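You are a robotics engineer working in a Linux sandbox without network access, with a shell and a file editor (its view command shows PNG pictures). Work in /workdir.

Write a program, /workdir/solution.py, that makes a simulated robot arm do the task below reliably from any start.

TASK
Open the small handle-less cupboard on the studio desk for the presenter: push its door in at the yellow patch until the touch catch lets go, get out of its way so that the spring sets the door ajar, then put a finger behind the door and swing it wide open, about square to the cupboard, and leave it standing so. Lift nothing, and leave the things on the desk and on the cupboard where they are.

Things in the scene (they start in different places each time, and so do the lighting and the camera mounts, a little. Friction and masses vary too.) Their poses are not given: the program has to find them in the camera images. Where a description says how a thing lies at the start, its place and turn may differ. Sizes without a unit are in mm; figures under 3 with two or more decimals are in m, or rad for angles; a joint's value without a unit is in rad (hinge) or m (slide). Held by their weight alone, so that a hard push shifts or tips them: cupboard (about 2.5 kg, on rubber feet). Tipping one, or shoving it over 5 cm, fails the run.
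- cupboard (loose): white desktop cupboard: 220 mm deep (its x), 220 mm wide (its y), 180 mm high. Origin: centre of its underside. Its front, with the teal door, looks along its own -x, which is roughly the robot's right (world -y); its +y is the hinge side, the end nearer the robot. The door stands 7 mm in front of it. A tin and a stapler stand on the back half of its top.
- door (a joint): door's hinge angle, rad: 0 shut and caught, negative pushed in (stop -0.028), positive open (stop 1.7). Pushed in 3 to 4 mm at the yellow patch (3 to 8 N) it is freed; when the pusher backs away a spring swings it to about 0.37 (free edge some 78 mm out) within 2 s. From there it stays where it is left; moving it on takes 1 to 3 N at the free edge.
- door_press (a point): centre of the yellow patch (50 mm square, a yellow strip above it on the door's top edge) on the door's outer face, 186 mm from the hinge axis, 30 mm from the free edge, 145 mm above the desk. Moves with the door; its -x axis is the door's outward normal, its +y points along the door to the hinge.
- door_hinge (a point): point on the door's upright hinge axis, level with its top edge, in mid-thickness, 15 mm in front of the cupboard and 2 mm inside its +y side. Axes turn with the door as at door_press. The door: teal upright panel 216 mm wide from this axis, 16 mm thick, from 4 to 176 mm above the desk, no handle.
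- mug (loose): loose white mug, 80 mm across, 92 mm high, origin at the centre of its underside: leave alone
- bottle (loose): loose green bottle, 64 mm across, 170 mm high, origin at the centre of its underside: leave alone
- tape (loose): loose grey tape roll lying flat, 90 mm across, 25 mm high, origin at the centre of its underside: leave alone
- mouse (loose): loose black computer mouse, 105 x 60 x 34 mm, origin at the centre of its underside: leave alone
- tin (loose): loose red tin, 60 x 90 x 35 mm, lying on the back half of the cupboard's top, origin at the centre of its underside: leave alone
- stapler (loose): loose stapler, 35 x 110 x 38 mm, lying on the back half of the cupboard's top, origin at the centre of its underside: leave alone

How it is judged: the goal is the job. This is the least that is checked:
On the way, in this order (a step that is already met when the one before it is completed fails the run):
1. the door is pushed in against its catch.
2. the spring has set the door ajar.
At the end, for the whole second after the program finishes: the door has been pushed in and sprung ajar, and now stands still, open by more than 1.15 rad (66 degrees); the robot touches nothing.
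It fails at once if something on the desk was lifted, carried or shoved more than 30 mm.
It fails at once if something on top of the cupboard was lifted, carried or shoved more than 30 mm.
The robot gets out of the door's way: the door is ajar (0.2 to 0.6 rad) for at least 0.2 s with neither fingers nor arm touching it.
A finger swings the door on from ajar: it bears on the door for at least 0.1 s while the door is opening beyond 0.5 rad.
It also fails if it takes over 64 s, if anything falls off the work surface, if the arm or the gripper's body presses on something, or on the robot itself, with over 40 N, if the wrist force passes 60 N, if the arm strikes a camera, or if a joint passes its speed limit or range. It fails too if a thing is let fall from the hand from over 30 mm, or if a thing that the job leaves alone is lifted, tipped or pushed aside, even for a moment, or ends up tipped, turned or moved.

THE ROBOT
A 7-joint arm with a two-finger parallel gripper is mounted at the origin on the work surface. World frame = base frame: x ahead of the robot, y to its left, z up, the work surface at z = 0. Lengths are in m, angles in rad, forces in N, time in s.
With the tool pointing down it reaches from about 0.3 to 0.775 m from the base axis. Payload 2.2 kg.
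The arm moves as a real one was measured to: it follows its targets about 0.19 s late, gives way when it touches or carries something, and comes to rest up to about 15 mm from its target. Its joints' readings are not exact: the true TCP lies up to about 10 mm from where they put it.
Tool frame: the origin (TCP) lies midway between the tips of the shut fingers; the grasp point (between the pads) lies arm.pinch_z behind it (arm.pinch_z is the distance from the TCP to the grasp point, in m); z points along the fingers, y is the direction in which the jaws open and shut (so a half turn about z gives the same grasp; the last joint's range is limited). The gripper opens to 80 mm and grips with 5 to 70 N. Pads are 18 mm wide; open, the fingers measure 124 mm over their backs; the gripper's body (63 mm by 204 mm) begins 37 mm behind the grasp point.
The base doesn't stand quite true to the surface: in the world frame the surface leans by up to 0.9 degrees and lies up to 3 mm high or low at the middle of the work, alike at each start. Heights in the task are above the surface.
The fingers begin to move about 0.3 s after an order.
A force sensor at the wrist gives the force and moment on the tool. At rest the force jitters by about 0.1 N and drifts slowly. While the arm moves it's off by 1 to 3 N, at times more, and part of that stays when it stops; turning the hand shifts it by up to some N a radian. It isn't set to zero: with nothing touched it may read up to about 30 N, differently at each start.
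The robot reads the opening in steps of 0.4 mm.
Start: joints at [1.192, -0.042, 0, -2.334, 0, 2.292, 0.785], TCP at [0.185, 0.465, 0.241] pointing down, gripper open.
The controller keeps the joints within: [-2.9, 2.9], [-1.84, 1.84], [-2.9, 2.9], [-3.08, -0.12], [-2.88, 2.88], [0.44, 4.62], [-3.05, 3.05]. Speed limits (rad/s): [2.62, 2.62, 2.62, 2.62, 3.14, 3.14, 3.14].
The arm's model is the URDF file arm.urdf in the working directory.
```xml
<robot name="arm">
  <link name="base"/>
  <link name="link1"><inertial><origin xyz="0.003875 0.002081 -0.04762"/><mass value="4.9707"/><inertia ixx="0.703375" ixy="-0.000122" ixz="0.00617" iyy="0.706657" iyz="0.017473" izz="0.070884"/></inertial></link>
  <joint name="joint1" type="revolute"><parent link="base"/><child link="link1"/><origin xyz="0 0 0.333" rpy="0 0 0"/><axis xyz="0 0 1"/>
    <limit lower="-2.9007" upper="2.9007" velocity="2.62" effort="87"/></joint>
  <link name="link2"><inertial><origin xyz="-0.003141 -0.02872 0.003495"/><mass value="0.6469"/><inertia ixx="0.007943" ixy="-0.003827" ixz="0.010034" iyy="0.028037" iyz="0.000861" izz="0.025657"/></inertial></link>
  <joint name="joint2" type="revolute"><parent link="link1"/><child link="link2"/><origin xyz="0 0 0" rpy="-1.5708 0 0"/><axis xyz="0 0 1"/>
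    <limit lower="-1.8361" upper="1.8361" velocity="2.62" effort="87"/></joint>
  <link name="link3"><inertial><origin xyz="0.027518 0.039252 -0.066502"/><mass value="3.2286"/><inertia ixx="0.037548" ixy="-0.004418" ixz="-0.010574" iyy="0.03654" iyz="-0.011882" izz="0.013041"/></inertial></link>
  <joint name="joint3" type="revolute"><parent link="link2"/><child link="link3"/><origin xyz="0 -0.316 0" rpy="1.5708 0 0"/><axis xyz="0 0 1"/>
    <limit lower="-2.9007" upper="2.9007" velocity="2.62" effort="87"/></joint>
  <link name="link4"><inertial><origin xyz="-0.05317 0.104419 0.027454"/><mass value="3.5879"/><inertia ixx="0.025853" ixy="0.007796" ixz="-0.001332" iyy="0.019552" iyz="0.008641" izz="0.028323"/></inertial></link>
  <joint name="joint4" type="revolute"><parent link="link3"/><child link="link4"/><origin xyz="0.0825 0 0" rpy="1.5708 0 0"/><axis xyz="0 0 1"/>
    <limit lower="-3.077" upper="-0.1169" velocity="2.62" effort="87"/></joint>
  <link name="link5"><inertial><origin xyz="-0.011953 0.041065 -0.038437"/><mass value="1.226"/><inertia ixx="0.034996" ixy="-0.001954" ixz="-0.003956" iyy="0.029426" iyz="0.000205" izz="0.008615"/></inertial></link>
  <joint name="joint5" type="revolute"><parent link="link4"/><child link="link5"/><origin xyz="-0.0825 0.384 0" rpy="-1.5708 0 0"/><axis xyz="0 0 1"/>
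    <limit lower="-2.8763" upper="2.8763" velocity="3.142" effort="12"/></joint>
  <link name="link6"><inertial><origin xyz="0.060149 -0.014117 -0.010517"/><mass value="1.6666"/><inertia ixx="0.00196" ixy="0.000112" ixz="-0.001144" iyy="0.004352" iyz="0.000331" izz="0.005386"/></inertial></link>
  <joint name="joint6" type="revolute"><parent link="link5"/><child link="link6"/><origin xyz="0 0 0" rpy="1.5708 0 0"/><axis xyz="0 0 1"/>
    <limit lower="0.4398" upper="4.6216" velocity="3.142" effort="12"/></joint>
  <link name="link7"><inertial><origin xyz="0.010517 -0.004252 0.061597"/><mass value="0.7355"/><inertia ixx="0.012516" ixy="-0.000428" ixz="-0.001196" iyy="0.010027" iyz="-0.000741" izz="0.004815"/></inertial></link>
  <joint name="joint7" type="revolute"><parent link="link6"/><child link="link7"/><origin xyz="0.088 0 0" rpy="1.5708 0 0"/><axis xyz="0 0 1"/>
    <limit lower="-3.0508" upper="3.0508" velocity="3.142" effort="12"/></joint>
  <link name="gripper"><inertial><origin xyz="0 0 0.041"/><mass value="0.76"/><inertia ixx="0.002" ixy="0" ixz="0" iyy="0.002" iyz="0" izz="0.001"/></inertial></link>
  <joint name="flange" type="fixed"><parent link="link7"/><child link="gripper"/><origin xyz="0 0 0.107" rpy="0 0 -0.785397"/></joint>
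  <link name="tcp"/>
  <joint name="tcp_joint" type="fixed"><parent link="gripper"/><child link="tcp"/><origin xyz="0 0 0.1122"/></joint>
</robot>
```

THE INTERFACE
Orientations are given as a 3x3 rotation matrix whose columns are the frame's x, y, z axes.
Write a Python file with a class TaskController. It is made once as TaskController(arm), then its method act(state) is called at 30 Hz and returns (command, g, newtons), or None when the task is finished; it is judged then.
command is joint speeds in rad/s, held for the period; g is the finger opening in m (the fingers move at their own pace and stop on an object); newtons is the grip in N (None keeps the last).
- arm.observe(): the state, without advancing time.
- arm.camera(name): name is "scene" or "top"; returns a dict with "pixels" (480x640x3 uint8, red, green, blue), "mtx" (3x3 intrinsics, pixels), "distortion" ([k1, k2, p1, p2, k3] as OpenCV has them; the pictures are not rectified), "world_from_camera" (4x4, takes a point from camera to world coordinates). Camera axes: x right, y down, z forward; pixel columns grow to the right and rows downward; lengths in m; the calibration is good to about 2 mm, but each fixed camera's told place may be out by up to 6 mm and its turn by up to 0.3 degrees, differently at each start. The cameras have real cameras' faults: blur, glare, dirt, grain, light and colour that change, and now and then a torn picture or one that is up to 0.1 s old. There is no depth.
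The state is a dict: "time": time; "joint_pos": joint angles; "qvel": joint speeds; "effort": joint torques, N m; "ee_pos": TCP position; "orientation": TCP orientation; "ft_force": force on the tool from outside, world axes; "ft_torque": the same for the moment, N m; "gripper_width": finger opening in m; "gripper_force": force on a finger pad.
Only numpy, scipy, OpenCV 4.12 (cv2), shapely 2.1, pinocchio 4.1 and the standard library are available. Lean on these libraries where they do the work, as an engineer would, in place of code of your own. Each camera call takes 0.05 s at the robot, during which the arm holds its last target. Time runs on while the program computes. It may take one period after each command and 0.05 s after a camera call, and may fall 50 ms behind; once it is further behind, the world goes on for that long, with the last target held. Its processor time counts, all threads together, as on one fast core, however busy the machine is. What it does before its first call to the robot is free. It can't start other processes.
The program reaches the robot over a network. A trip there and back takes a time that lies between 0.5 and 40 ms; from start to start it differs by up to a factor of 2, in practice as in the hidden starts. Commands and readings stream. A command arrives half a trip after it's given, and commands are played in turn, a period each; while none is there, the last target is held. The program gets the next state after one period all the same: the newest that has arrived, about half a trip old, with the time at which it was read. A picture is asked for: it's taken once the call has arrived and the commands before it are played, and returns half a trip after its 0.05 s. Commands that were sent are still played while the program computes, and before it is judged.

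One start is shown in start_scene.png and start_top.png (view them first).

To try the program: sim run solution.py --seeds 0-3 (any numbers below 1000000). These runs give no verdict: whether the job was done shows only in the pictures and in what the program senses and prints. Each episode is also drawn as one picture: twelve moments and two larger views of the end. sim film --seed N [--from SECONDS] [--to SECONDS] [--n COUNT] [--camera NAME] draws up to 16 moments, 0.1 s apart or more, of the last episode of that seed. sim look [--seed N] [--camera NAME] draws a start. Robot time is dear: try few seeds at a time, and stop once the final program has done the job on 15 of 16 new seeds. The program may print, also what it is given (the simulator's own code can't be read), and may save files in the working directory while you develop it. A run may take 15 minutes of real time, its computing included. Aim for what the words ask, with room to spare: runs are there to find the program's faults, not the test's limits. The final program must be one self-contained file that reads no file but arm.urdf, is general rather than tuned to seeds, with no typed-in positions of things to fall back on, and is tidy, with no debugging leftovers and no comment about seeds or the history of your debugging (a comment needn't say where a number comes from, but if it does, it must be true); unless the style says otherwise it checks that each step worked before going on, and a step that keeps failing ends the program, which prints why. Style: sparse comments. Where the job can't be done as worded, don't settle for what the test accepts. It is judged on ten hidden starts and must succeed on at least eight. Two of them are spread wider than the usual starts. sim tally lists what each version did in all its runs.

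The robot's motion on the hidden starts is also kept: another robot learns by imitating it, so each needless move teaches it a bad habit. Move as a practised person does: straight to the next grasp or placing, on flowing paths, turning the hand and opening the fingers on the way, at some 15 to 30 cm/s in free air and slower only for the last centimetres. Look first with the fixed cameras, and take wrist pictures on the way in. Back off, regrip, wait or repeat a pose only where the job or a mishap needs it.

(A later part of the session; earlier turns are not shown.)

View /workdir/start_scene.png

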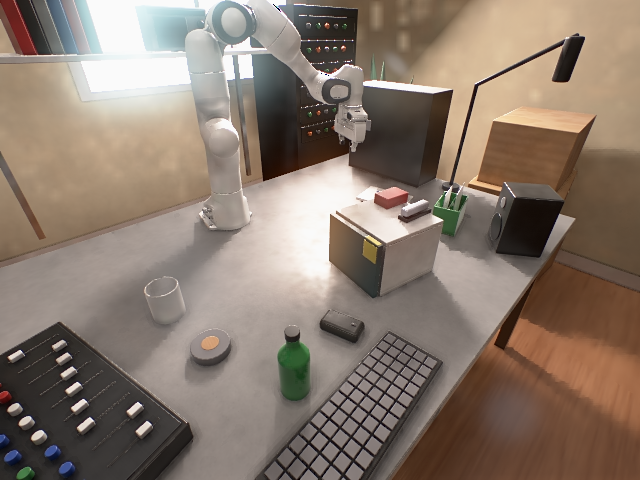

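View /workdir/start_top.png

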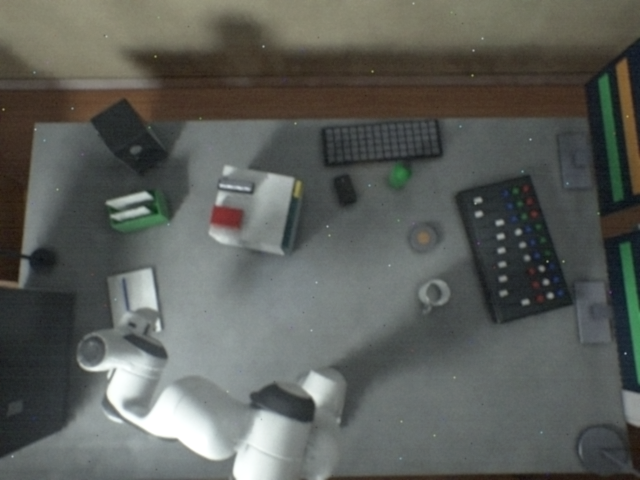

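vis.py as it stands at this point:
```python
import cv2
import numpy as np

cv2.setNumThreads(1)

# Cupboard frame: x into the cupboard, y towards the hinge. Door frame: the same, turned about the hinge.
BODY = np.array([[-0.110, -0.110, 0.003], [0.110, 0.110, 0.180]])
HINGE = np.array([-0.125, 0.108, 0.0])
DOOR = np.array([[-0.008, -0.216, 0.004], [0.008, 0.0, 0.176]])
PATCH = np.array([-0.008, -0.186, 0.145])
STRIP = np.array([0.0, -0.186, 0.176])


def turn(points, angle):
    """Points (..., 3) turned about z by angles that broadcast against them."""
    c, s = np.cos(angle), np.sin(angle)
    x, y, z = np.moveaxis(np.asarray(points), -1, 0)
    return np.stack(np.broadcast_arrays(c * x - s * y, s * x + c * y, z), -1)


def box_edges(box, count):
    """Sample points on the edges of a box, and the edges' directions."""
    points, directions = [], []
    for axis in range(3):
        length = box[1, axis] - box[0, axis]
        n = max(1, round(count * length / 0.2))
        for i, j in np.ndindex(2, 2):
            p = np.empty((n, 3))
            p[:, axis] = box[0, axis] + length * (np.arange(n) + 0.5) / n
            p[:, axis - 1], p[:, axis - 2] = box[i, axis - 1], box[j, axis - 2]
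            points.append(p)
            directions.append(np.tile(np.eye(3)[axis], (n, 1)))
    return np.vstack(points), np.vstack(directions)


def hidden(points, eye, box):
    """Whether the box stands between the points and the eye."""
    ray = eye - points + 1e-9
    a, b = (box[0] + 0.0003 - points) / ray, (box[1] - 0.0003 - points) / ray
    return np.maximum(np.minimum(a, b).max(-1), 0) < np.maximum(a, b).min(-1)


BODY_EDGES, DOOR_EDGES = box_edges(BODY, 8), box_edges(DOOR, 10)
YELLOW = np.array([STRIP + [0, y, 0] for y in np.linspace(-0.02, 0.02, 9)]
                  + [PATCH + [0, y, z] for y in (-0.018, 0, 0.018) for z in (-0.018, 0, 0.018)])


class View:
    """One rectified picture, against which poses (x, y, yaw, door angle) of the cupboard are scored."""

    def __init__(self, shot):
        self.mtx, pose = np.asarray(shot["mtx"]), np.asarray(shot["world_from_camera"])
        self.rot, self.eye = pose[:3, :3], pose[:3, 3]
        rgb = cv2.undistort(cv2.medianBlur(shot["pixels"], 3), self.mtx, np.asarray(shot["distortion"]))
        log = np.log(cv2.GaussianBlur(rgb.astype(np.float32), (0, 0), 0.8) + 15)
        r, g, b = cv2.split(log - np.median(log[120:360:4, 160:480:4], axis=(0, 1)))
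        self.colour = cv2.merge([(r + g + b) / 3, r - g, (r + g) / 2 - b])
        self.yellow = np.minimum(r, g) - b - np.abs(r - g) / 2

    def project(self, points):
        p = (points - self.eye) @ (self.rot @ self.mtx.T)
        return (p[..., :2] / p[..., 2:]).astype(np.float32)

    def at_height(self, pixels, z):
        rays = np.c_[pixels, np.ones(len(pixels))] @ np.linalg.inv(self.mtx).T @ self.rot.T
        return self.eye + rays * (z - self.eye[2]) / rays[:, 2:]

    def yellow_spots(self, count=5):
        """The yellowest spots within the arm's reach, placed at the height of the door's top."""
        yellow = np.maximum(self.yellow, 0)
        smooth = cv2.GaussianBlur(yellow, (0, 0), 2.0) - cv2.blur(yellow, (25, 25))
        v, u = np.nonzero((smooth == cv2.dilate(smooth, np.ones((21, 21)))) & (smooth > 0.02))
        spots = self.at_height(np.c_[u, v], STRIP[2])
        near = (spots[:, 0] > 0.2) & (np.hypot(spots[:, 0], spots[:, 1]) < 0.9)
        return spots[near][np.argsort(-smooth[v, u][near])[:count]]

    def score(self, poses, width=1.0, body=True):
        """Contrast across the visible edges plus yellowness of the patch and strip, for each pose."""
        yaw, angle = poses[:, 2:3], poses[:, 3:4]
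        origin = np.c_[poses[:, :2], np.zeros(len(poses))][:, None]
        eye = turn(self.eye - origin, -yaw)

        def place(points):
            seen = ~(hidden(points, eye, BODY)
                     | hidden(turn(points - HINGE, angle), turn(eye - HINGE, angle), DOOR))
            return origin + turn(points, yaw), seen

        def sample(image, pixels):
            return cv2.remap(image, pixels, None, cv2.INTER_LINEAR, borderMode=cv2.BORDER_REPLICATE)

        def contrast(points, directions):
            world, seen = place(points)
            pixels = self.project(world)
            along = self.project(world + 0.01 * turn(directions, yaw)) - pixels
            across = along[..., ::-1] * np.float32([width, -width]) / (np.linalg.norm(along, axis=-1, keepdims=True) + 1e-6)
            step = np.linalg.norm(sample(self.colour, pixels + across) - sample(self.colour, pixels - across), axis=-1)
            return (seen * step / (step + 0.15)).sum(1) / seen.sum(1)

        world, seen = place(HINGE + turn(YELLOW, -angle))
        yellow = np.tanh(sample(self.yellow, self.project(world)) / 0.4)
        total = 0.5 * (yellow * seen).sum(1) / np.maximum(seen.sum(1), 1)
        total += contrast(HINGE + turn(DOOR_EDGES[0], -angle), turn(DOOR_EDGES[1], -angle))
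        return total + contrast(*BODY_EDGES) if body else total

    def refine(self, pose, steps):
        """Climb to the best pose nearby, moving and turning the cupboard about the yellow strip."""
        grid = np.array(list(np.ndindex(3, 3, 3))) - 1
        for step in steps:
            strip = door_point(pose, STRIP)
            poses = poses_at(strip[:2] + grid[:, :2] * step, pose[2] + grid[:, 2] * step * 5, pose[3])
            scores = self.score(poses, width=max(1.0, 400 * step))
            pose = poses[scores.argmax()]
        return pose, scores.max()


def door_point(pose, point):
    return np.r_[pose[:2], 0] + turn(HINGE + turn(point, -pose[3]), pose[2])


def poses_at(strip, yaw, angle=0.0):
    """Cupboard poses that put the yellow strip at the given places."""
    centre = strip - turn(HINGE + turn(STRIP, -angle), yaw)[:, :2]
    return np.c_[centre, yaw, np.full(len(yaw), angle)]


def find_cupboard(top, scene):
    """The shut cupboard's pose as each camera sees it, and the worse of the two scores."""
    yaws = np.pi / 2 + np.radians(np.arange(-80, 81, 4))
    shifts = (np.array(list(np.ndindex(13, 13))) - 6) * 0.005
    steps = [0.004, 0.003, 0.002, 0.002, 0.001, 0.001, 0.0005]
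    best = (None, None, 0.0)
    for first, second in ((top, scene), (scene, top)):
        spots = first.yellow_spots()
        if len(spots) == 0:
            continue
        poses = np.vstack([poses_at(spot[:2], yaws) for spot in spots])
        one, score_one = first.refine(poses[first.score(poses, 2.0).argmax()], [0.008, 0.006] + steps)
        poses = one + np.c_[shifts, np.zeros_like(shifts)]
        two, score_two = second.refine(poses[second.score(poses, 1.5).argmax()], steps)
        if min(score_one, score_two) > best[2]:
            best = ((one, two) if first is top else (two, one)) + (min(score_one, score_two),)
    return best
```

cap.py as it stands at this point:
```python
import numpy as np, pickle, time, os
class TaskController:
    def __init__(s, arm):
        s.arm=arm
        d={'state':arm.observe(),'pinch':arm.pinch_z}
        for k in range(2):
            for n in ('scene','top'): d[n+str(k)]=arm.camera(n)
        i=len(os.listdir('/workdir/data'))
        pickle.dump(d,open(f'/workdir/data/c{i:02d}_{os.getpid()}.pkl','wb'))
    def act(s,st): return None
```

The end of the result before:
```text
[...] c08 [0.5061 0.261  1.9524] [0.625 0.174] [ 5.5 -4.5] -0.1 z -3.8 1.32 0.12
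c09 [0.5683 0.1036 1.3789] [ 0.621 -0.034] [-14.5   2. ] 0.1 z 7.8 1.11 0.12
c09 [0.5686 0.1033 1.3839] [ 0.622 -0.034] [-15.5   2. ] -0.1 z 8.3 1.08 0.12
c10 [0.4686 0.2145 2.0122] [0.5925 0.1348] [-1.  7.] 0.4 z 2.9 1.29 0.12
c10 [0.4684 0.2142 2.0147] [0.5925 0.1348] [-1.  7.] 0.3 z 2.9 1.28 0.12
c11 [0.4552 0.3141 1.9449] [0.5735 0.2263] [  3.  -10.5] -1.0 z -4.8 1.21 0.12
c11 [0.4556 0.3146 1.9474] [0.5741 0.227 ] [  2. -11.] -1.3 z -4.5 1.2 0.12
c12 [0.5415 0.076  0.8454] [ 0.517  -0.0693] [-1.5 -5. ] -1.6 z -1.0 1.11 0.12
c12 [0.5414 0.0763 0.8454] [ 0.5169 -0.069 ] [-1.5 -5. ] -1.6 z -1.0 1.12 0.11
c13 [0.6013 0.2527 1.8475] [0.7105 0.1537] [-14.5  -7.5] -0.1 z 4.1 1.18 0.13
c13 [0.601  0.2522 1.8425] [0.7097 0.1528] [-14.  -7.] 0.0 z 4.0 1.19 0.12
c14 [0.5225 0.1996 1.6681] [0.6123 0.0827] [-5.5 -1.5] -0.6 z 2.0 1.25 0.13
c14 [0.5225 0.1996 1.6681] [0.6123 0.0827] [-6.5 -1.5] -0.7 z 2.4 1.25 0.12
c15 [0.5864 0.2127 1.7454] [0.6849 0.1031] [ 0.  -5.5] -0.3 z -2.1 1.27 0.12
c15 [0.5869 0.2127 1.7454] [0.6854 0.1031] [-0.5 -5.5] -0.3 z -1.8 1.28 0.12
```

```bash
cd /workdir; cat > mot.py <<'E'


def tool_rotation(heading, tilt=0.0):
    """Fingers down with the hand's flat side facing the heading, their tips leaning that way by the tilt."""
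    return Rotation.from_euler("ZY", [heading, -tilt]).as_matrix() @ np.diag([1.0, -1.0, -1.0])


def timed_path(controls, speed, end_speed=0.0):
    """One (x, y, z, heading, tilt) per period along the B-spline of the control points."""
    controls = np.asarray(controls)
    degree = min(3, len(controls) - 1)
    knots = np.r_[np.zeros(degree), np.linspace(0, 1, len(controls) - degree + 1), np.ones(degree)]
    points = BSpline(knots, controls, degree)(np.linspace(0, 1, 300))
    moves = np.diff(points, axis=0) * [1, 1, 1, 0.12, 0.12]
    ds = np.linalg.norm(moves, axis=1) + 1e-9
    bend = np.linalg.norm(np.diff(moves / ds[:, None], axis=0), axis=1) / ds[1:]
    v = np.r_[0.0, np.minimum(speed, np.sqrt(ACCEL / (bend + 1e-6))), end_speed]
    for i in range(len(ds)):
        v[i + 1] = min(v[i + 1], np.sqrt(v[i] ** 2 + 2 * ACCEL * ds[i]))
    for i in reversed(range(len(ds))):
        v[i] = min(v[i], np.sqrt(v[i + 1] ** 2 + 2 * ACCEL * ds[i]))
    t = np.r_[0.0, np.cumsum(2 * ds / (v[1:] + v[:-1]))]
    return make_interp_spline(t, points, k=1)(np.linspace(0, t[-1], int(t[-1] / DT) + 2)[1:])


class Failure(Exception):
    pass


class TaskController:
    def __init__(self, arm):
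        self.arm = arm
        self.model = pin.buildModelFromUrdf("arm.urdf")
        self.data = self.model.createData()
        self.tcp = self.model.getFrameId("tcp")
        self.state = arm.observe()
        self.target = np.array(self.state["joint_pos"])
        x_axis = np.asarray(self.state["orientation"])[:, 0]
        self.goal = np.r_[self.state["ee_pos"], np.arctan2(x_axis[1], x_axis[0]), 0.0]
        self.sent = deque([self.goal[:3]] * LAG, LAG)
        self.trim = np.zeros(3)
        self.steps = self.run()

    def act(self, state):
        self.state = state
        try:
            return next(self.steps), 0.0, 40.0
        except StopIteration:
            return None
        except Failure as why:
            print("Stopped:", why)
            return None

    def step(self, goal, trim_gain=1.5):
        """Joint speeds that bring the target to the goal, trimmed by how far the arm has been off its path."""
        self.trim = np.clip(self.trim + trim_gain * DT * (self.sent[0] - self.state["ee_pos"]), -0.02, 0.02)
        self.goal = np.array(goal)
        self.sent.append(self.goal[:3])
        rotation, q = tool_rotation(*goal[3:]), self.target.copy()
        weights = np.array([1, 1, 1, 0.2, 0.2, 0.2])
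        for _ in range(3):
            jac = pin.computeFrameJacobian(self.model, self.data, q, self.tcp, pin.LOCAL_WORLD_ALIGNED)
            pose = pin.updateFramePlacement(self.model, self.data, self.tcp)
            error = np.r_[goal[:3] + self.trim - pose.translation, pin.log3(rotation @ pose.rotation.T)]
            jac = (jac * weights[:, None])[:, MOVING]
            q[MOVING] += np.linalg.solve(jac.T @ jac + 2e-4 * np.eye(6), jac.T @ (weights * error))
            q = np.clip(q, LOWER, UPPER)
        speeds = (q - self.target) / DT
        speeds /= max(1.0, np.abs(speeds).max() / JOINT_SPEED)
        self.target += speeds * DT
        return speeds

    def move(self, controls, speed, end_speed=0.0):
        for goal in timed_path([self.goal] + controls, speed, end_speed):
            yield self.step(goal)

    def hold(self, seconds):
        for _ in range(round(seconds / DT)):
            yield self.step(self.goal)

    def at(self, angle, out, radius, z, tilt=0.0):
        """A goal given from the door at an angle: out from its mid-plane, radius from the hinge, z above the desk."""
        pose = np.r_[self.pose[:3], angle]
        return np.r_[door_point(pose, np.array([-out, -radius, z + self.desk])), pose[2] - angle, tilt]

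    def locate(self):
        for _ in range(4):
            top, scene = View(self.arm.camera("top")), View(self.arm.camera("scene"))
            from_top, from_scene, score = find_cupboard(top, scene)
            if score > 0.85 and abs(from_top[2] - from_scene[2]) < 0.06:
                break
        else:
            raise Failure("the cupboard was not found in the pictures")
        self.seen = {"top": from_top, "scene": from_scene}
        sights = [(door_point(pose, STRIP), view.eye) for pose, view in ((from_top, top), (from_scene, scene))]
        across = [np.eye(3) - np.outer(p - eye, p - eye) / np.sum((p - eye) ** 2) for p, eye in sights]
        level = np.diag([0.0, 0.0, 0.5])
        strip = np.linalg.solve(sum(across) + level, sum(a @ p for a, (p, _) in zip(across, sights)) + level @ STRIP)
        self.desk = strip[2] - STRIP[2]
        self.pose = poses_at(strip[:2], np.array([(from_top[2] + 2 * from_scene[2]) / 3]))[0]

    def door_angle(self):
        angles = np.arange(0.0, 1.72, 0.015)
        poses = np.c_[np.tile(self.seen["scene"][:3], (len(angles), 1)), angles]
        scores = View(self.arm.camera("scene")).score(poses, body=False)
        return angles[scores.argmax()]

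    def press(self):
        inward = np.r_[np.cos(self.pose[2]), np.sin(self.pose[2]), 0, 0, 0]
        forces = []
        for i in range(150):
            forces.append(-self.state["ft_force"] @ inward[:3])
            if i > 15 and forces[-1] - np.median(forces[8:15]) > 9:
                return
            yield self.step(self.goal + inward * 0.02 * DT, 0.0)

    def run(self):
        self.locate()
        at = self.at
        start = self.goal
        over = at(0, 0.07, 0.186, 0.29, TILT)
        rise = start + 0.25 * (over - start)
        rise[2] = over[2]
        yield from self.move([rise, (rise + over) / 2, over, at(0, 0.075, 0.186, 0.19, TILT), at(0, 0.065, 0.186, 0.148, TILT),
                              at(0, 0.04, 0.186, 0.148, TILT)], 0.28, 0.02)
        yield from self.press()
        yield from self.move([at(0, 0.05, 0.186, 0.148, TILT), at(0, 0.05, 0.186, 0.215, TILT / 2), at(0.37, -0.04, 0.18, 0.215)], 0.25)
        for _ in range(6):
            yield from self.hold(0.2)
            angle = self.door_angle()
            print(self.state["time"], angle)
        if angle < 0.2:
            raise Failure("not ajar")
        arc = [at(a, -0.018, 0.18, 0.155) for a in np.linspace(angle, 1.53, 8)]
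        yield from self.move([at(angle, -0.04, 0.18, 0.18), at(angle, -0.04, 0.18, 0.155)] + arc, 0.18)
        yield from self.move([at(1.53, -0.04, 0.18, 0.16), at(1.53, -0.04, 0.18, 0.24)], 0.2)
        yield from self.hold(0.3)
        print(self.door_angle())
E
cat > build.sh <<'E'
python3 - <<'P'
v=open('vis.py').read()
v=v.replace('import cv2\nimport numpy as np\n','from collections import deque\n\nimport cv2\nimport numpy as np\nimport pinocchio as pin\nfrom scipy.interpolate import BSpline, make_interp_spline\nfrom scipy.spatial.transform import Rotation\n')
v=v.replace('\n\ndef turn','''
DT = 1 / 30
LAG = 7
ACCEL = 0.7
JOINT_SPEED = 1.8
MOVING = [0, 1, 3, 4, 5, 6]
LOWER = np.array([-2.85, -1.79, -2.85, -3.03, -2.83, 0.49, -3.0])
UPPER = np.array([2.85, 1.79, 2.85, -0.6, 2.83, 4.57, 3.0])
TILT = 0.35


def turn''',1)
open('solution.py','w').write(v+open('mot.py').read())
P
E
cat > wrap.txt <<'E'


import pickle, os, time as _t
_Base = TaskController
class _Arm:
    def __init__(s, arm): s.a = arm; s.shots = []; s.t = 0
    def observe(s): return s.a.observe()
    def camera(s, n):
        r = s.a.camera(n); s.shots.append((s.t, n, r)); return r
class TaskController(_Base):
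    def __init__(s, arm):
        s.log = []
        super().__init__(_Arm(arm))
    def act(s, st):
        s.arm.t = st['time']
        r = super().act(st)
        g = s.steps; names = []
        while g is not None and getattr(g, 'gi_frame', None): names.append(g.gi_code.co_name); g = g.gi_yieldfrom
        s.log.append(dict(st, goal=s.goal.copy(), trim=s.trim.copy(), target=s.target.copy(), ph='/'.join(names[1:])))
        if r is None:
            n = 'log_%d_%d.pkl' % (_t.time() % 100000, os.getpid())
            print(n, getattr(s, 'pose', None), getattr(s, 'desk', None))
            pickle.dump(dict(log=s.log, shots=s.arm.shots, pose=getattr(s, 'pose', None), desk=getattr(s, 'desk', 0), seen=getattr(s, 'seen', None)), open('/workdir/data/' + n, 'wb'))
        return r
E
sh build.sh; cat solution.py wrap.txt > dev.py; sim run dev.py --seeds 4
```

```text
seed 4: ran (12.6 s, 0.09 s of it while the program computed)
  peaks (forces smoothed over 0.04 s; joint_speed as a share of its limit): {'wrist_N': 10.47, 'joint_speed': 0.55}
  printed:
    6.7 0.285
    6.95 0.345
    7.2 0.36
    7.45 0.375
    7.7083 0.375
    7.9583 0.375
    1.5899999999999999
    log_13633_4369.pkl [0.57704229 0.19307624 1.24256381 0.        ] 0.003690771297951728
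seed 4 drawn, picture: /workdir/pics/film_17_4.png
1 run
```

View /workdir/pics/film_17_4.png

```bash
cd /workdir; cat > pl.py <<'E'
import pickle,sys,numpy as np
from solution import *
np.set_printoptions(precision=1,suppress=True,linewidth=200,floatmode='fixed')
d=pickle.load(open(sys.argv[1],'rb'));p=d['pose'];L=d['log']
H=door_point(p,np.zeros(3))
f0=L[0]['ft_force']
for i,s in enumerate(L):
    if len(sys.argv)>2 and sys.argv[2] not in s['ph']: continue
    if 'press' not in s['ph'] and i%4: continue
    c=lambda x:turn(x-H,-p[2])*1e3
    print('%.2f %-10s'%(s['time'],s['ph']),c(s['goal'][:3]),c(s['ee_pos']),'trim',turn(s['trim'],-p[2])*1e3,'F',turn(s['ft_force']-f0,-p[2]))
E
python3 pl.py data/log_13633_4369.pkl
```

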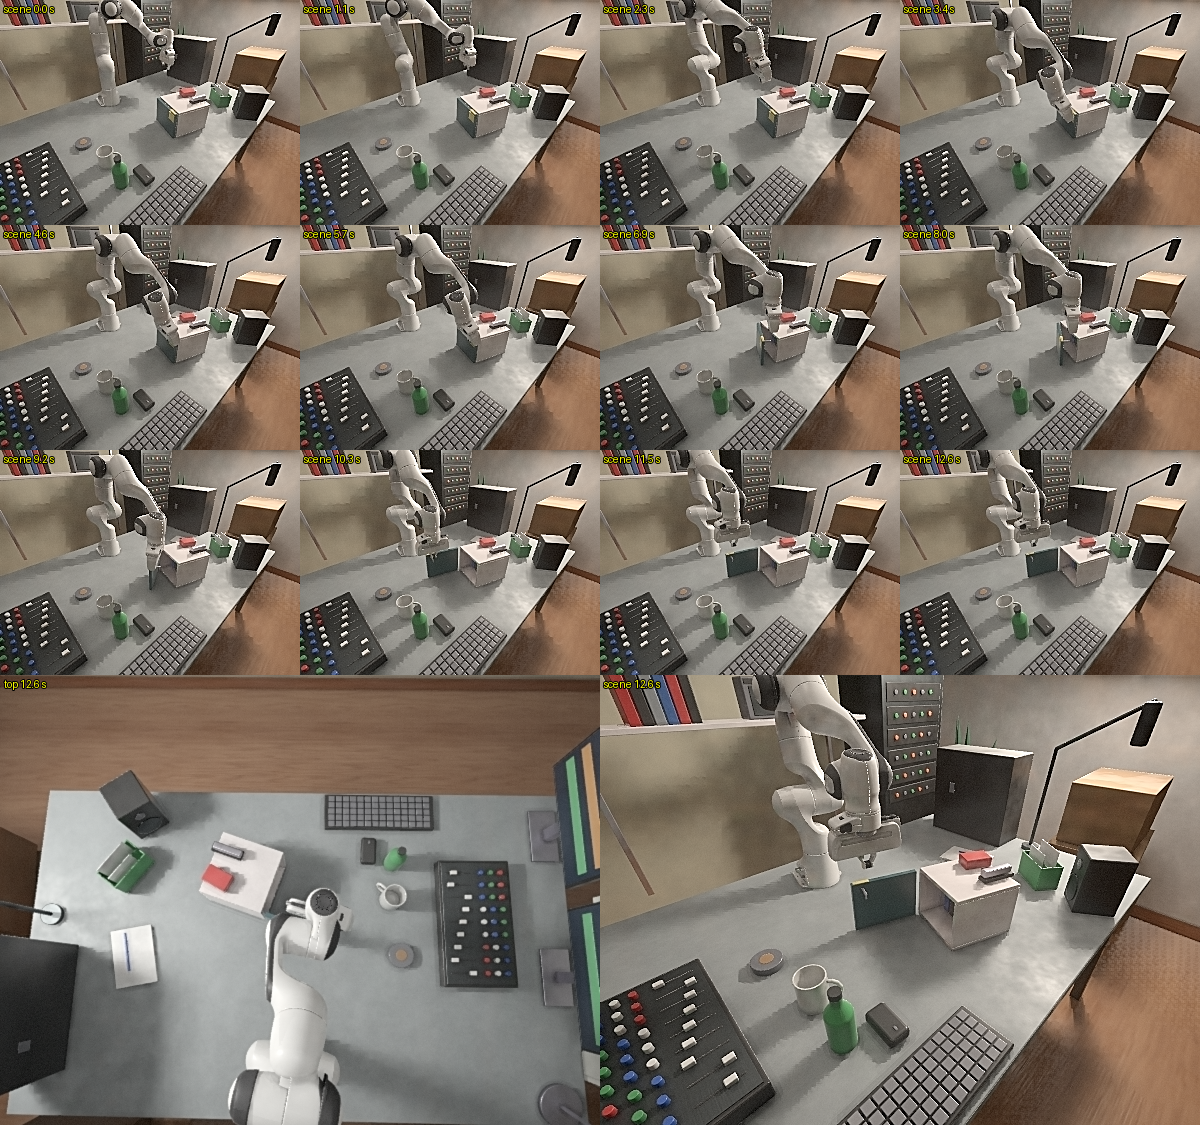

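```text
0.00 move       [255.2 349.4 242.4] [255.9 350.7 241.9] trim [0.0 0.0 0.0] F [0.0 0.0 0.0]
0.33 move       [251.1 342.7 245.0] [255.9 350.5 241.9] trim [0.0 0.0 0.0] F [-0.2  0.3 -0.0]
0.47 move       [240.6 325.4 251.2] [255.8 347.9 242.0] trim [-0.1  0.1  0.1] F [ 0.9  0.9 -0.2]
0.60 move       [224.0 298.1 260.2] [254.1 337.9 243.7] trim [-0.8  0.3  0.4] F [ 0.5  0.9 -0.1]
0.73 move       [205.3 267.4 269.0] [245.8 315.8 249.2] trim [-2.3  0.8  1.1] F [-0.4  1.1 -0.3]
0.87 move       [186.6 236.4 276.4] [229.8 283.3 258.8] trim [-4.3  2.0  1.9] F [ 2.6 -0.7 -0.4]
1.00 move       [167.6 205.2 282.4] [208.7 248.5 269.5] trim [-6.2  4.0  2.4] F [-0.4 -0.4 -1.8]
1.13 move       [148.6 173.9 287.0] [185.6 217.1 278.7] trim [-7.2  6.3  2.4] F [ 1.6 -0.2 -0.1]
1.27 move       [129.5 142.4 290.3] [162.6 188.6 285.5] trim [-7.5  8.3  2.1] F [-0.4 -0.1 -0.3]
1.40 move       [110.3 110.9 292.4] [140.3 160.7 290.1] trim [-7.0  9.6  1.7] F [-0.0 -1.2 -1.9]
1.53 move       [ 91.1  79.3 293.4] [118.8 132.5 293.1] trim [-6.0 10.3  1.3] F [-1.5 -0.2 -1.2]
1.67 move       [ 71.9  47.7 293.7] [ 98.3 103.5 294.9] trim [-4.6 10.3  0.8] F [0.2 1.1 0.4]
1.80 move       [ 52.8  16.1 293.7] [ 76.9  75.4 295.9] trim [-2.9  9.8  0.4] F [-0.0 -1.2 -0.3]
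1.93 move       [ 33.6 -15.5 293.6] [ 55.6  48.0 296.2] trim [-0.7  8.5 -0.1] F [-1.1 -1.4  0.0]
2.07 move       [ 14.4 -47.0 293.0] [ 36.7  18.9 297.0] trim [ 1.6  6.5 -0.7] F [ 1.0 -0.4  1.8]
2.20 move       [ -4.9 -78.6 291.6] [ 19.6 -12.7 297.4] trim [ 3.6  4.4 -1.5] F [-0.1 -0.1  0.8]
2.33 move       [ -24.1 -110.0  288.5] [  2.9 -46.0 296.4] trim [ 5.1  2.4 -2.2] F [ 0.1  1.4 -0.9]
2.47 move       [ -43.2 -140.9  281.7] [-14.1 -80.1 293.5] trim [ 6.2  1.0 -2.8] F [-0.9 -1.0  1.0]
2.60 move       [ -58.9 -165.6  268.3] [ -31.7 -113.3  288.1] trim [ 6.8 -0.1 -3.1] F [-1.2  0.4  0.2]
2.73 move       [ -68.1 -179.6  248.6] [ -49.1 -143.5  278.4] trim [ 7.2 -0.9 -3.1] F [ 0.3 -1.3  0.9]
2.87 move       [ -72.1 -185.6  219.4] [ -62.4 -165.5  261.9] trim [ 7.4 -1.9 -2.8] F [-1.1 -0.5 -0.8]
3.00 move       [ -70.1 -186.0  184.5] [ -69.0 -176.6  238.7] trim [ 7.4 -2.8 -2.1] F [ 0.8 -0.1 -0.1]
3.13 move       [ -62.4 -186.0  162.0] [ -69.6 -182.0  208.2] trim [ 7.0 -3.8 -1.5] F [1.5 0.4 1.4]
3.27 move       [ -48.7 -186.0  152.7] [ -65.6 -183.3  176.8] trim [ 6.4 -4.3 -1.4] F [-0.0 -1.4 -1.3]
3.40 move       [ -40.0 -186.0  151.7] [ -56.5 -183.3  155.8] trim [ 5.8 -4.9 -1.0] F [ 0.3 -0.9 -0.8]
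3.43 press      [ -39.3 -186.0  151.7] [ -53.3 -183.5  152.8] trim [ 5.8 -4.9 -1.0] F [-0.3 -1.7 -1.2]
3.47 press      [ -38.7 -186.0  151.7] [ -50.0 -183.7  150.8] trim [ 5.8 -4.9 -1.0] F [-0.2 -0.8 -2.1]
3.50 press      [ -38.0 -186.0  151.7] [ -46.7 -184.0  149.5] trim [ 5.8 -4.9 -1.0] F [ 0.7  0.3 -0.8]
3.53 press      [ -37.3 -186.0  151.7] [ -43.6 -184.3  148.8] trim [ 5.8 -4.9 -1.0] F [ 1.2 -0.1 -0.7]
3.57 press      [ -36.7 -186.0  151.7] [ -40.9 -184.6  148.7] trim [ 5.8 -4.9 -1.0] F [ 0.7 -0.8 -0.1]
3.60 press      [ -36.0 -186.0  151.7] [ -38.7 -184.9  148.9] trim [ 5.8 -4.9 -1.0] F [ 1.9 -0.2 -0.2]
3.63 press      [ -35.3 -186.0  151.7] [ -36.9 -185.3  149.3] trim [ 5.8 -4.9 -1.0] F [ 1.3  0.2 -0.8]
3.67 press      [ -34.7 -186.0  151.7] [ -35.6 -185.6  149.9] trim [ 5.8 -4.9 -1.0] F [ 0.3  0.4 -0.8]
3.70 press      [ -34.0 -186.0  151.7] [ -34.6 -186.0  150.6] trim [ 5.8 -4.9 -1.0] F [0.4 0.2 0.3]
3.73 press      [ -33.3 -186.0  151.7] [ -33.9 -186.4  151.1] trim [ 5.8 -4.9 -1.0] F [ 0.4 -0.6  0.5]
3.77 press      [ -32.7 -186.0  151.7] [ -33.4 -186.7  151.6] trim [ 5.8 -4.9 -1.0] F [ 0.3 -0.0  0.0]
3.80 press      [ -32.0 -186.0  151.7] [ -33.0 -187.0  151.9] trim [ 5.8 -4.9 -1.0] F [ 0.0 -0.1  0.1]
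3.83 press      [ -31.3 -186.0  151.7] [ -32.8 -187.2  152.2] trim [ 5.8 -4.9 -1.0] F [-0.1 -0.1  0.1]
3.87 press      [ -30.7 -186.0  151.7] [ -32.5 -187.4  152.4] trim [ 5.8 -4.9 -1.0] F [-0.0  0.0 -0.1]
3.90 press      [ -30.0 -186.0  151.7] [ -32.3 -187.4  152.6] trim [ 5.8 -4.9 -1.0] F [-0.2  0.2 -0.5]
3.93 press      [ -29.3 -186.0  151.7] [ -31.9 -187.4  152.7] trim [ 5.8 -4.9 -1.0] F [-0.0 -0.1 -0.2]
3.97 press      [ -28.7 -186.0  151.7] [ -31.6 -187.4  152.7] trim [ 5.8 -4.9 -1.0] F [-0.4 -0.1 -0.4]
4.00 press      [ -28.0 -186.0  151.7] [ -31.1 -187.3  152.8] trim [ 5.8 -4.9 -1.0] F [-0.5 -0.0 -0.4]
4.03 press      [ -27.3 -186.0  151.7] [ -30.6 -187.3  152.9] trim [ 5.8 -4.9 -1.0] F [-0.3 -0.1 -0.8]
4.07 press      [ -26.7 -186.0  151.7] [ -30.0 -187.2  153.0] trim [ 5.8 -4.9 -1.0] F [ 0.1  0.3 -0.7]
4.10 press      [ -26.0 -186.0  151.7] [ -29.3 -187.1  153.1] trim [ 5.8 -4.9 -1.0] F [-0.2 -0.1 -0.7]
4.13 press      [ -25.3 -186.0  151.7] [ -28.6 -187.0  153.1] trim [ 5.8 -4.9 -1.0] F [-0.5 -0.2 -0.6]
4.17 press      [ -24.7 -186.0  151.7] [ -27.9 -186.9  153.2] trim [ 5.8 -4.9 -1.0] F [-1.0 -0.1  0.1]
4.20 press      [ -24.0 -186.0  151.7] [ -27.2 -186.8  153.2] trim [ 5.8 -4.9 -1.0] F [-0.4 -0.2 -0.3]
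4.23 press      [ -23.3 -186.0  151.7] [ -26.5 -186.7  153.2] trim [ 5.8 -4.9 -1.0] F [-0.2 -0.6 -0.4]
4.27 press      [ -22.7 -186.0  151.7] [ -25.7 -186.7  153.2] trim [ 5.8 -4.9 -1.0] F [-0.1 -0.1 -0.9]
4.30 press      [ -22.0 -186.0  151.7] [ -25.0 -186.6  153.3] trim [ 5.8 -4.9 -1.0] F [-0.1 -0.3 -1.1]
4.33 press      [ -21.3 -186.0  151.7] [ -24.3 -186.6  153.3] trim [ 5.8 -4.9 -1.0] F [ 0.1 -0.2 -0.5]
4.37 press      [ -20.7 -186.0  151.7] [ -23.6 -186.5  153.3] trim [ 5.8 -4.9 -1.0] F [ 0.1  0.0 -0.6]
4.40 press      [ -20.0 -186.0  151.7] [ -22.9 -186.5  153.3] trim [ 5.8 -4.9 -1.0] F [-0.2  0.0 -0.0]
4.43 press      [ -19.3 -186.0  151.7] [ -22.2 -186.5  153.3] trim [ 5.8 -4.9 -1.0] F [-0.4 -0.4 -0.1]
4.47 press      [ -18.7 -186.0  151.7] [ -21.5 -186.5  153.3] trim [ 5.8 -4.9 -1.0] F [-0.0  0.2 -0.4]
4.50 press      [ -18.0 -186.0  151.7] [ -21.0 -186.5  153.3] trim [ 5.8 -4.9 -1.0] F [-2.1  0.1  0.1]
4.53 press      [ -17.3 -186.0  151.7] [ -20.8 -186.5  153.2] trim [ 5.8 -4.9 -1.0] F [-2.6  0.3  0.5]
4.57 press      [ -16.7 -186.0  151.7] [ -20.8 -186.5  153.2] trim [ 5.8 -4.9 -1.0] F [-2.5  0.7  0.6]
4.60 press      [ -16.0 -186.0  151.7] [ -20.8 -186.6  153.2] trim [ 5.8 -4.9 -1.0] F [-2.7  0.7  0.7]
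4.63 press      [ -15.3 -186.0  151.7] [ -20.8 -186.6  153.2] trim [ 5.8 -4.9 -1.0] F [-2.7  0.6  0.8]
4.67 press      [ -14.7 -186.0  151.7] [ -20.8 -186.6  153.2] trim [ 5.8 -4.9 -1.0] F [-2.8  0.7  0.6]
4.70 press      [ -14.0 -186.0  151.7] [ -20.8 -186.5  153.2] trim [ 5.8 -4.9 -1.0] F [-3.2  0.6  0.7]
4.73 press      [ -13.3 -186.0  151.7] [ -20.7 -186.5  153.2] trim [ 5.8 -4.9 -1.0] F [-3.3  0.5  0.6]
4.77 press      [ -12.7 -186.0  151.7] [ -20.5 -186.5  153.2] trim [ 5.8 -4.9 -1.0] F [-3.5  0.3  0.8]
4.80 press      [ -12.0 -186.0  151.7] [ -20.3 -186.5  153.3] trim [ 5.8 -4.9 -1.0] F [-3.5  0.2  0.7]
4.83 press      [ -11.3 -186.0  151.7] [ -19.9 -186.5  153.3] trim [ 5.8 -4.9 -1.0] F [-3.9  0.3  0.9]
4.87 press      [ -10.7 -186.0  151.7] [ -19.7 -186.5  153.3] trim [ 5.8 -4.9 -1.0] F [-3.9  0.5  1.2]
4.90 press      [ -10.0 -186.0  151.7] [ -19.4 -186.6  153.2] trim [ 5.8 -4.9 -1.0] F [-4.4  0.6  0.8]
4.93 press      [  -9.3 -186.0  151.7] [ -19.2 -186.6  153.2] trim [ 5.8 -4.9 -1.0] F [-4.6  0.9  0.9]
4.97 press      [  -8.7 -186.0  151.7] [ -19.0 -186.6  153.2] trim [ 5.8 -4.9 -1.0] F [-4.7  1.1  0.7]
5.00 press      [  -8.0 -186.0  151.7] [ -18.7 -186.6  153.3] trim [ 5.8 -4.9 -1.0] F [-4.7  0.8  0.7]
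5.03 press      [  -7.3 -186.0  151.7] [ -18.4 -186.6  153.3] trim [ 5.8 -4.9 -1.0] F [-4.8  0.9  0.6]
5.07 press      [  -6.7 -186.0  151.7] [ -18.0 -186.6  153.3] trim [ 5.8 -4.9 -1.0] F [-4.7  1.1  0.5]
5.10 press      [  -6.0 -186.0  151.7] [ -17.6 -186.6  153.3] trim [ 5.8 -4.9 -1.0] F [-4.8  0.9  0.6]
5.13 press      [  -5.3 -186.0  151.7] [ -17.3 -186.6  153.3] trim [ 5.8 -4.9 -1.0] F [-5.1  0.9  0.9]
5.17 press      [  -4.7 -186.0  151.7] [ -16.9 -186.6  153.3] trim [ 5.8 -4.9 -1.0] F [-5.4  0.8  0.7]
5.20 press      [  -4.0 -186.0  151.7] [ -16.5 -186.6  153.3] trim [ 5.8 -4.9 -1.0] F [-5.9  0.9  0.7]
5.23 press      [  -3.3 -186.0  151.7] [ -16.1 -186.6  153.3] trim [ 5.8 -4.9 -1.0] F [-6.1  0.6  0.6]
5.27 press      [  -2.7 -186.0  151.7] [ -15.7 -186.6  153.3] trim [ 5.8 -4.9 -1.0] F [-6.4  0.7  1.2]
5.30 press      [  -2.0 -186.0  151.7] [ -15.4 -186.6  153.3] trim [ 5.8 -4.9 -1.0] F [-6.4  1.0  1.2]
5.33 press      [  -1.3 -186.0  151.7] [ -15.0 -186.7  153.3] trim [ 5.8 -4.9 -1.0] F [-7.1  0.9  1.2]
5.37 press      [  -0.7 -186.0  151.7] [ -14.9 -186.7  153.3] trim [ 5.8 -4.9 -1.0] F [-8.3  1.8  1.8]
5.40 press      [  -0.0 -186.0  151.7] [ -14.9 -186.7  153.3] trim [ 5.8 -4.9 -1.0] F [-7.7  1.9  1.6]
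5.43 press      [   0.7 -186.0  151.7] [ -14.9 -186.7  153.3] trim [ 5.8 -4.9 -1.0] F [-8.1  1.9  1.8]
5.47 press      [   1.3 -186.0  151.7] [ -14.9 -186.7  153.3] trim [ 5.8 -4.9 -1.0] F [-8.6  1.9  1.9]
5.50 press      [   2.0 -186.0  151.7] [ -14.9 -186.7  153.3] trim [ 5.8 -4.9 -1.0] F [-8.8  1.9  2.0]
5.53 move       [   1.6 -186.0  151.7] [ -14.8 -186.7  153.3] trim [ 6.4 -4.9 -1.0] F [-9.2  1.9  1.9]
5.67 move       [  -7.6 -186.0  152.5] [ -14.8 -186.6  153.3] trim [ 9.3 -4.7 -1.4] F [-10.0   2.2   2.5]
5.80 move       [ -25.5 -186.0  160.3] [ -15.0 -186.8  153.3] trim [12.6 -4.6 -1.7] F [-7.1  2.4  2.1]
5.93 move       [ -38.3 -185.7  177.4] [ -15.8 -187.1  153.4] trim [14.4 -4.4 -1.8] F [-2.1  1.6 -0.6]
6.07 move       [ -41.8 -185.1  198.4] [ -18.9 -190.0  157.8] trim [13.3 -3.9 -1.1] F [-0.2 -0.2 -1.9]
6.20 move       [ -37.1 -183.9  213.5] [ -24.5 -194.1  172.8] trim [10.4 -2.4  0.6] F [ 0.6  0.1 -0.6]
6.33 move       [ -30.3 -182.7  218.4] [ -27.6 -193.6  194.8] trim [ 7.5 -0.6  2.5] F [-0.9  1.6 -0.3]
6.47 move       [ -27.8 -182.3  218.7] [ -23.7 -188.9  213.8] trim [5.1 0.7 3.4] F [-1.6  0.3 -0.4]
6.60 hold       [ -27.8 -182.3  218.7] [ -18.1 -184.7  221.7] trim [2.8 1.4 3.1] F [1.2 0.5 0.5]
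6.78 hold       [ -27.8 -182.3  218.7] [ -18.8 -183.6  221.5] trim [0.8 1.6 2.4] F [ 0.1  0.2 -0.8]
6.92 hold       [ -27.8 -182.3  218.7] [ -20.8 -184.2  221.5] trim [-0.8  2.0  1.9] F [ 0.4 -0.1  0.2]
7.10 hold       [ -27.8 -182.3  218.7] [ -22.8 -184.9  221.4] trim [-1.9  2.5  1.3] F [-0.1  0.1 -0.1]
7.28 hold       [ -27.8 -182.3  218.7] [ -24.0 -184.8  220.8] trim [-2.7  3.0  0.8] F [ 0.2 -0.3  0.2]
7.42 hold       [ -27.8 -182.3  218.7] [ -24.6 -184.4  220.1] trim [-3.4  3.4  0.5] F [ 0.4 -0.1 -0.2]
7.61 hold       [ -27.8 -182.3  218.7] [ -25.4 -183.9  219.3] trim [-4.0  3.8  0.3] F [0.2 0.1 0.1]
7.79 hold       [ -27.8 -182.3  218.7] [ -25.9 -183.6  218.8] trim [-4.4  4.1  0.3] F [ 0.2 -0.3 -0.1]
7.92 hold       [ -27.8 -182.3  218.7] [ -26.2 -183.4  218.5] trim [-4.7  4.3  0.3] F [ 0.4 -0.1 -0.2]
8.11 move       [ -28.0 -182.3  212.5] [ -26.6 -183.3  218.2] trim [-5.0  4.5  0.4] F [ 0.2  0.0 -0.1]
8.24 move       [ -28.4 -182.2  194.1] [ -27.2 -182.3  217.0] trim [-5.2  4.6  0.5] F [ 0.3 -0.5  0.6]
8.38 move       [ -30.0 -181.6  171.7] [ -29.0 -178.9  210.3] trim [-5.1  4.2  0.5] F [0.1 1.5 0.8]
8.51 move       [ -36.1 -179.2  160.8] [ -30.7 -177.2  193.4] trim [-4.8  3.3 -0.3] F [-0.6  2.6 -0.4]
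8.64 move       [ -51.9 -173.1  158.7] [ -33.7 -175.7  172.1] trim [-4.3  2.2 -1.3] F [ 0.1 -0.4 -1.7]
8.78 move       [ -71.1 -165.4  158.7] [ -42.0 -174.1  158.2] trim [-3.7  1.3 -1.5] F [ 1.7 -0.8 -0.6]
8.91 move       [ -88.9 -156.6  158.7] [ -57.4 -173.0  152.8] trim [-3.3  1.1 -0.6] F [ 2.4 -0.3 -0.6]
9.04 move       [-105.6 -145.8  158.7] [ -75.9 -169.4  151.4] trim [-3.3  2.1  0.8] F [0.7 0.5 1.0]
9.18 move       [-121.1 -133.3  158.7] [ -93.8 -161.4  152.1] trim [-3.2  3.5  2.2] F [0.9 0.4 0.6]
9.31 move       [-135.0 -119.2  158.7] [-110.2 -150.3  153.3] trim [-3.1  5.0  3.4] F [ 1.7 -1.1 -0.4]
9.44 move       [-147.3 -103.6  158.7] [-125.1 -136.6  154.6] trim [-3.0  6.4  4.3] F [ 1.9 -1.8 -0.5]
9.57 move       [-157.7  -86.7  158.7] [-138.5 -121.1  155.8] trim [-2.9  7.6  4.9] F [ 0.7 -1.7  1.0]
9.71 move       [-166.2  -68.7  158.7] [-150.2 -104.0  156.5] trim [-2.9  8.6  5.4] F [ 0.4 -2.1  1.2]
9.84 move       [-172.8  -50.0  158.7] [-160.1  -85.9  156.8] trim [-2.9  9.4  5.8] F [-0.4 -2.8 -1.1]
9.97 move       [-177.3  -33.2  158.7] [-167.8  -66.7  156.9] trim [-2.9 10.0  6.2] F [-1.3 -1.8 -0.7]
10.11 move       [-178.9  -26.2  158.7] [-173.3  -47.2  157.2] trim [-3.0 10.4  6.5] F [ 0.3 -0.9 -3.2]
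10.24 move       [-179.0  -28.4  159.8] [-176.2  -31.5  158.5] trim [-3.3 10.7  6.7] F [ 2.5 -1.8 -2.6]
10.38 move       [-178.6  -37.8  170.8] [-177.5  -24.2  161.0] trim [-3.7 10.6  6.4] F [ 0.6 -1.0 -2.8]
10.51 move       [-178.3  -44.3  194.6] [-178.2  -26.3  165.8] trim [-3.9 10.1  5.6] F [-0.2  1.2 -1.9]
10.64 move       [-178.2  -46.8  220.2] [-178.7  -32.1  177.3] trim [-3.9  8.7  5.0] F [-0.8  0.6 -1.0]
10.78 move       [-178.2  -47.3  237.8] [-178.3  -39.1  199.1] trim [-3.9  7.3  5.3] F [-0.7 -0.9 -2.1]
10.91 move       [-178.2  -47.3  243.7] [-177.8  -44.4  224.3] trim [-3.9  6.5  5.6] F [-0.2  0.3  0.5]
11.04 hold       [-178.2  -47.3  243.7] [-177.6  -46.3  241.7] trim [-4.0  6.3  5.6] F [1.0 0.3 1.6]
11.18 hold       [-178.2  -47.3  243.7] [-177.8  -46.0  247.2] trim [-4.1  6.0  5.0] F [0.2 0.1 0.6]
```

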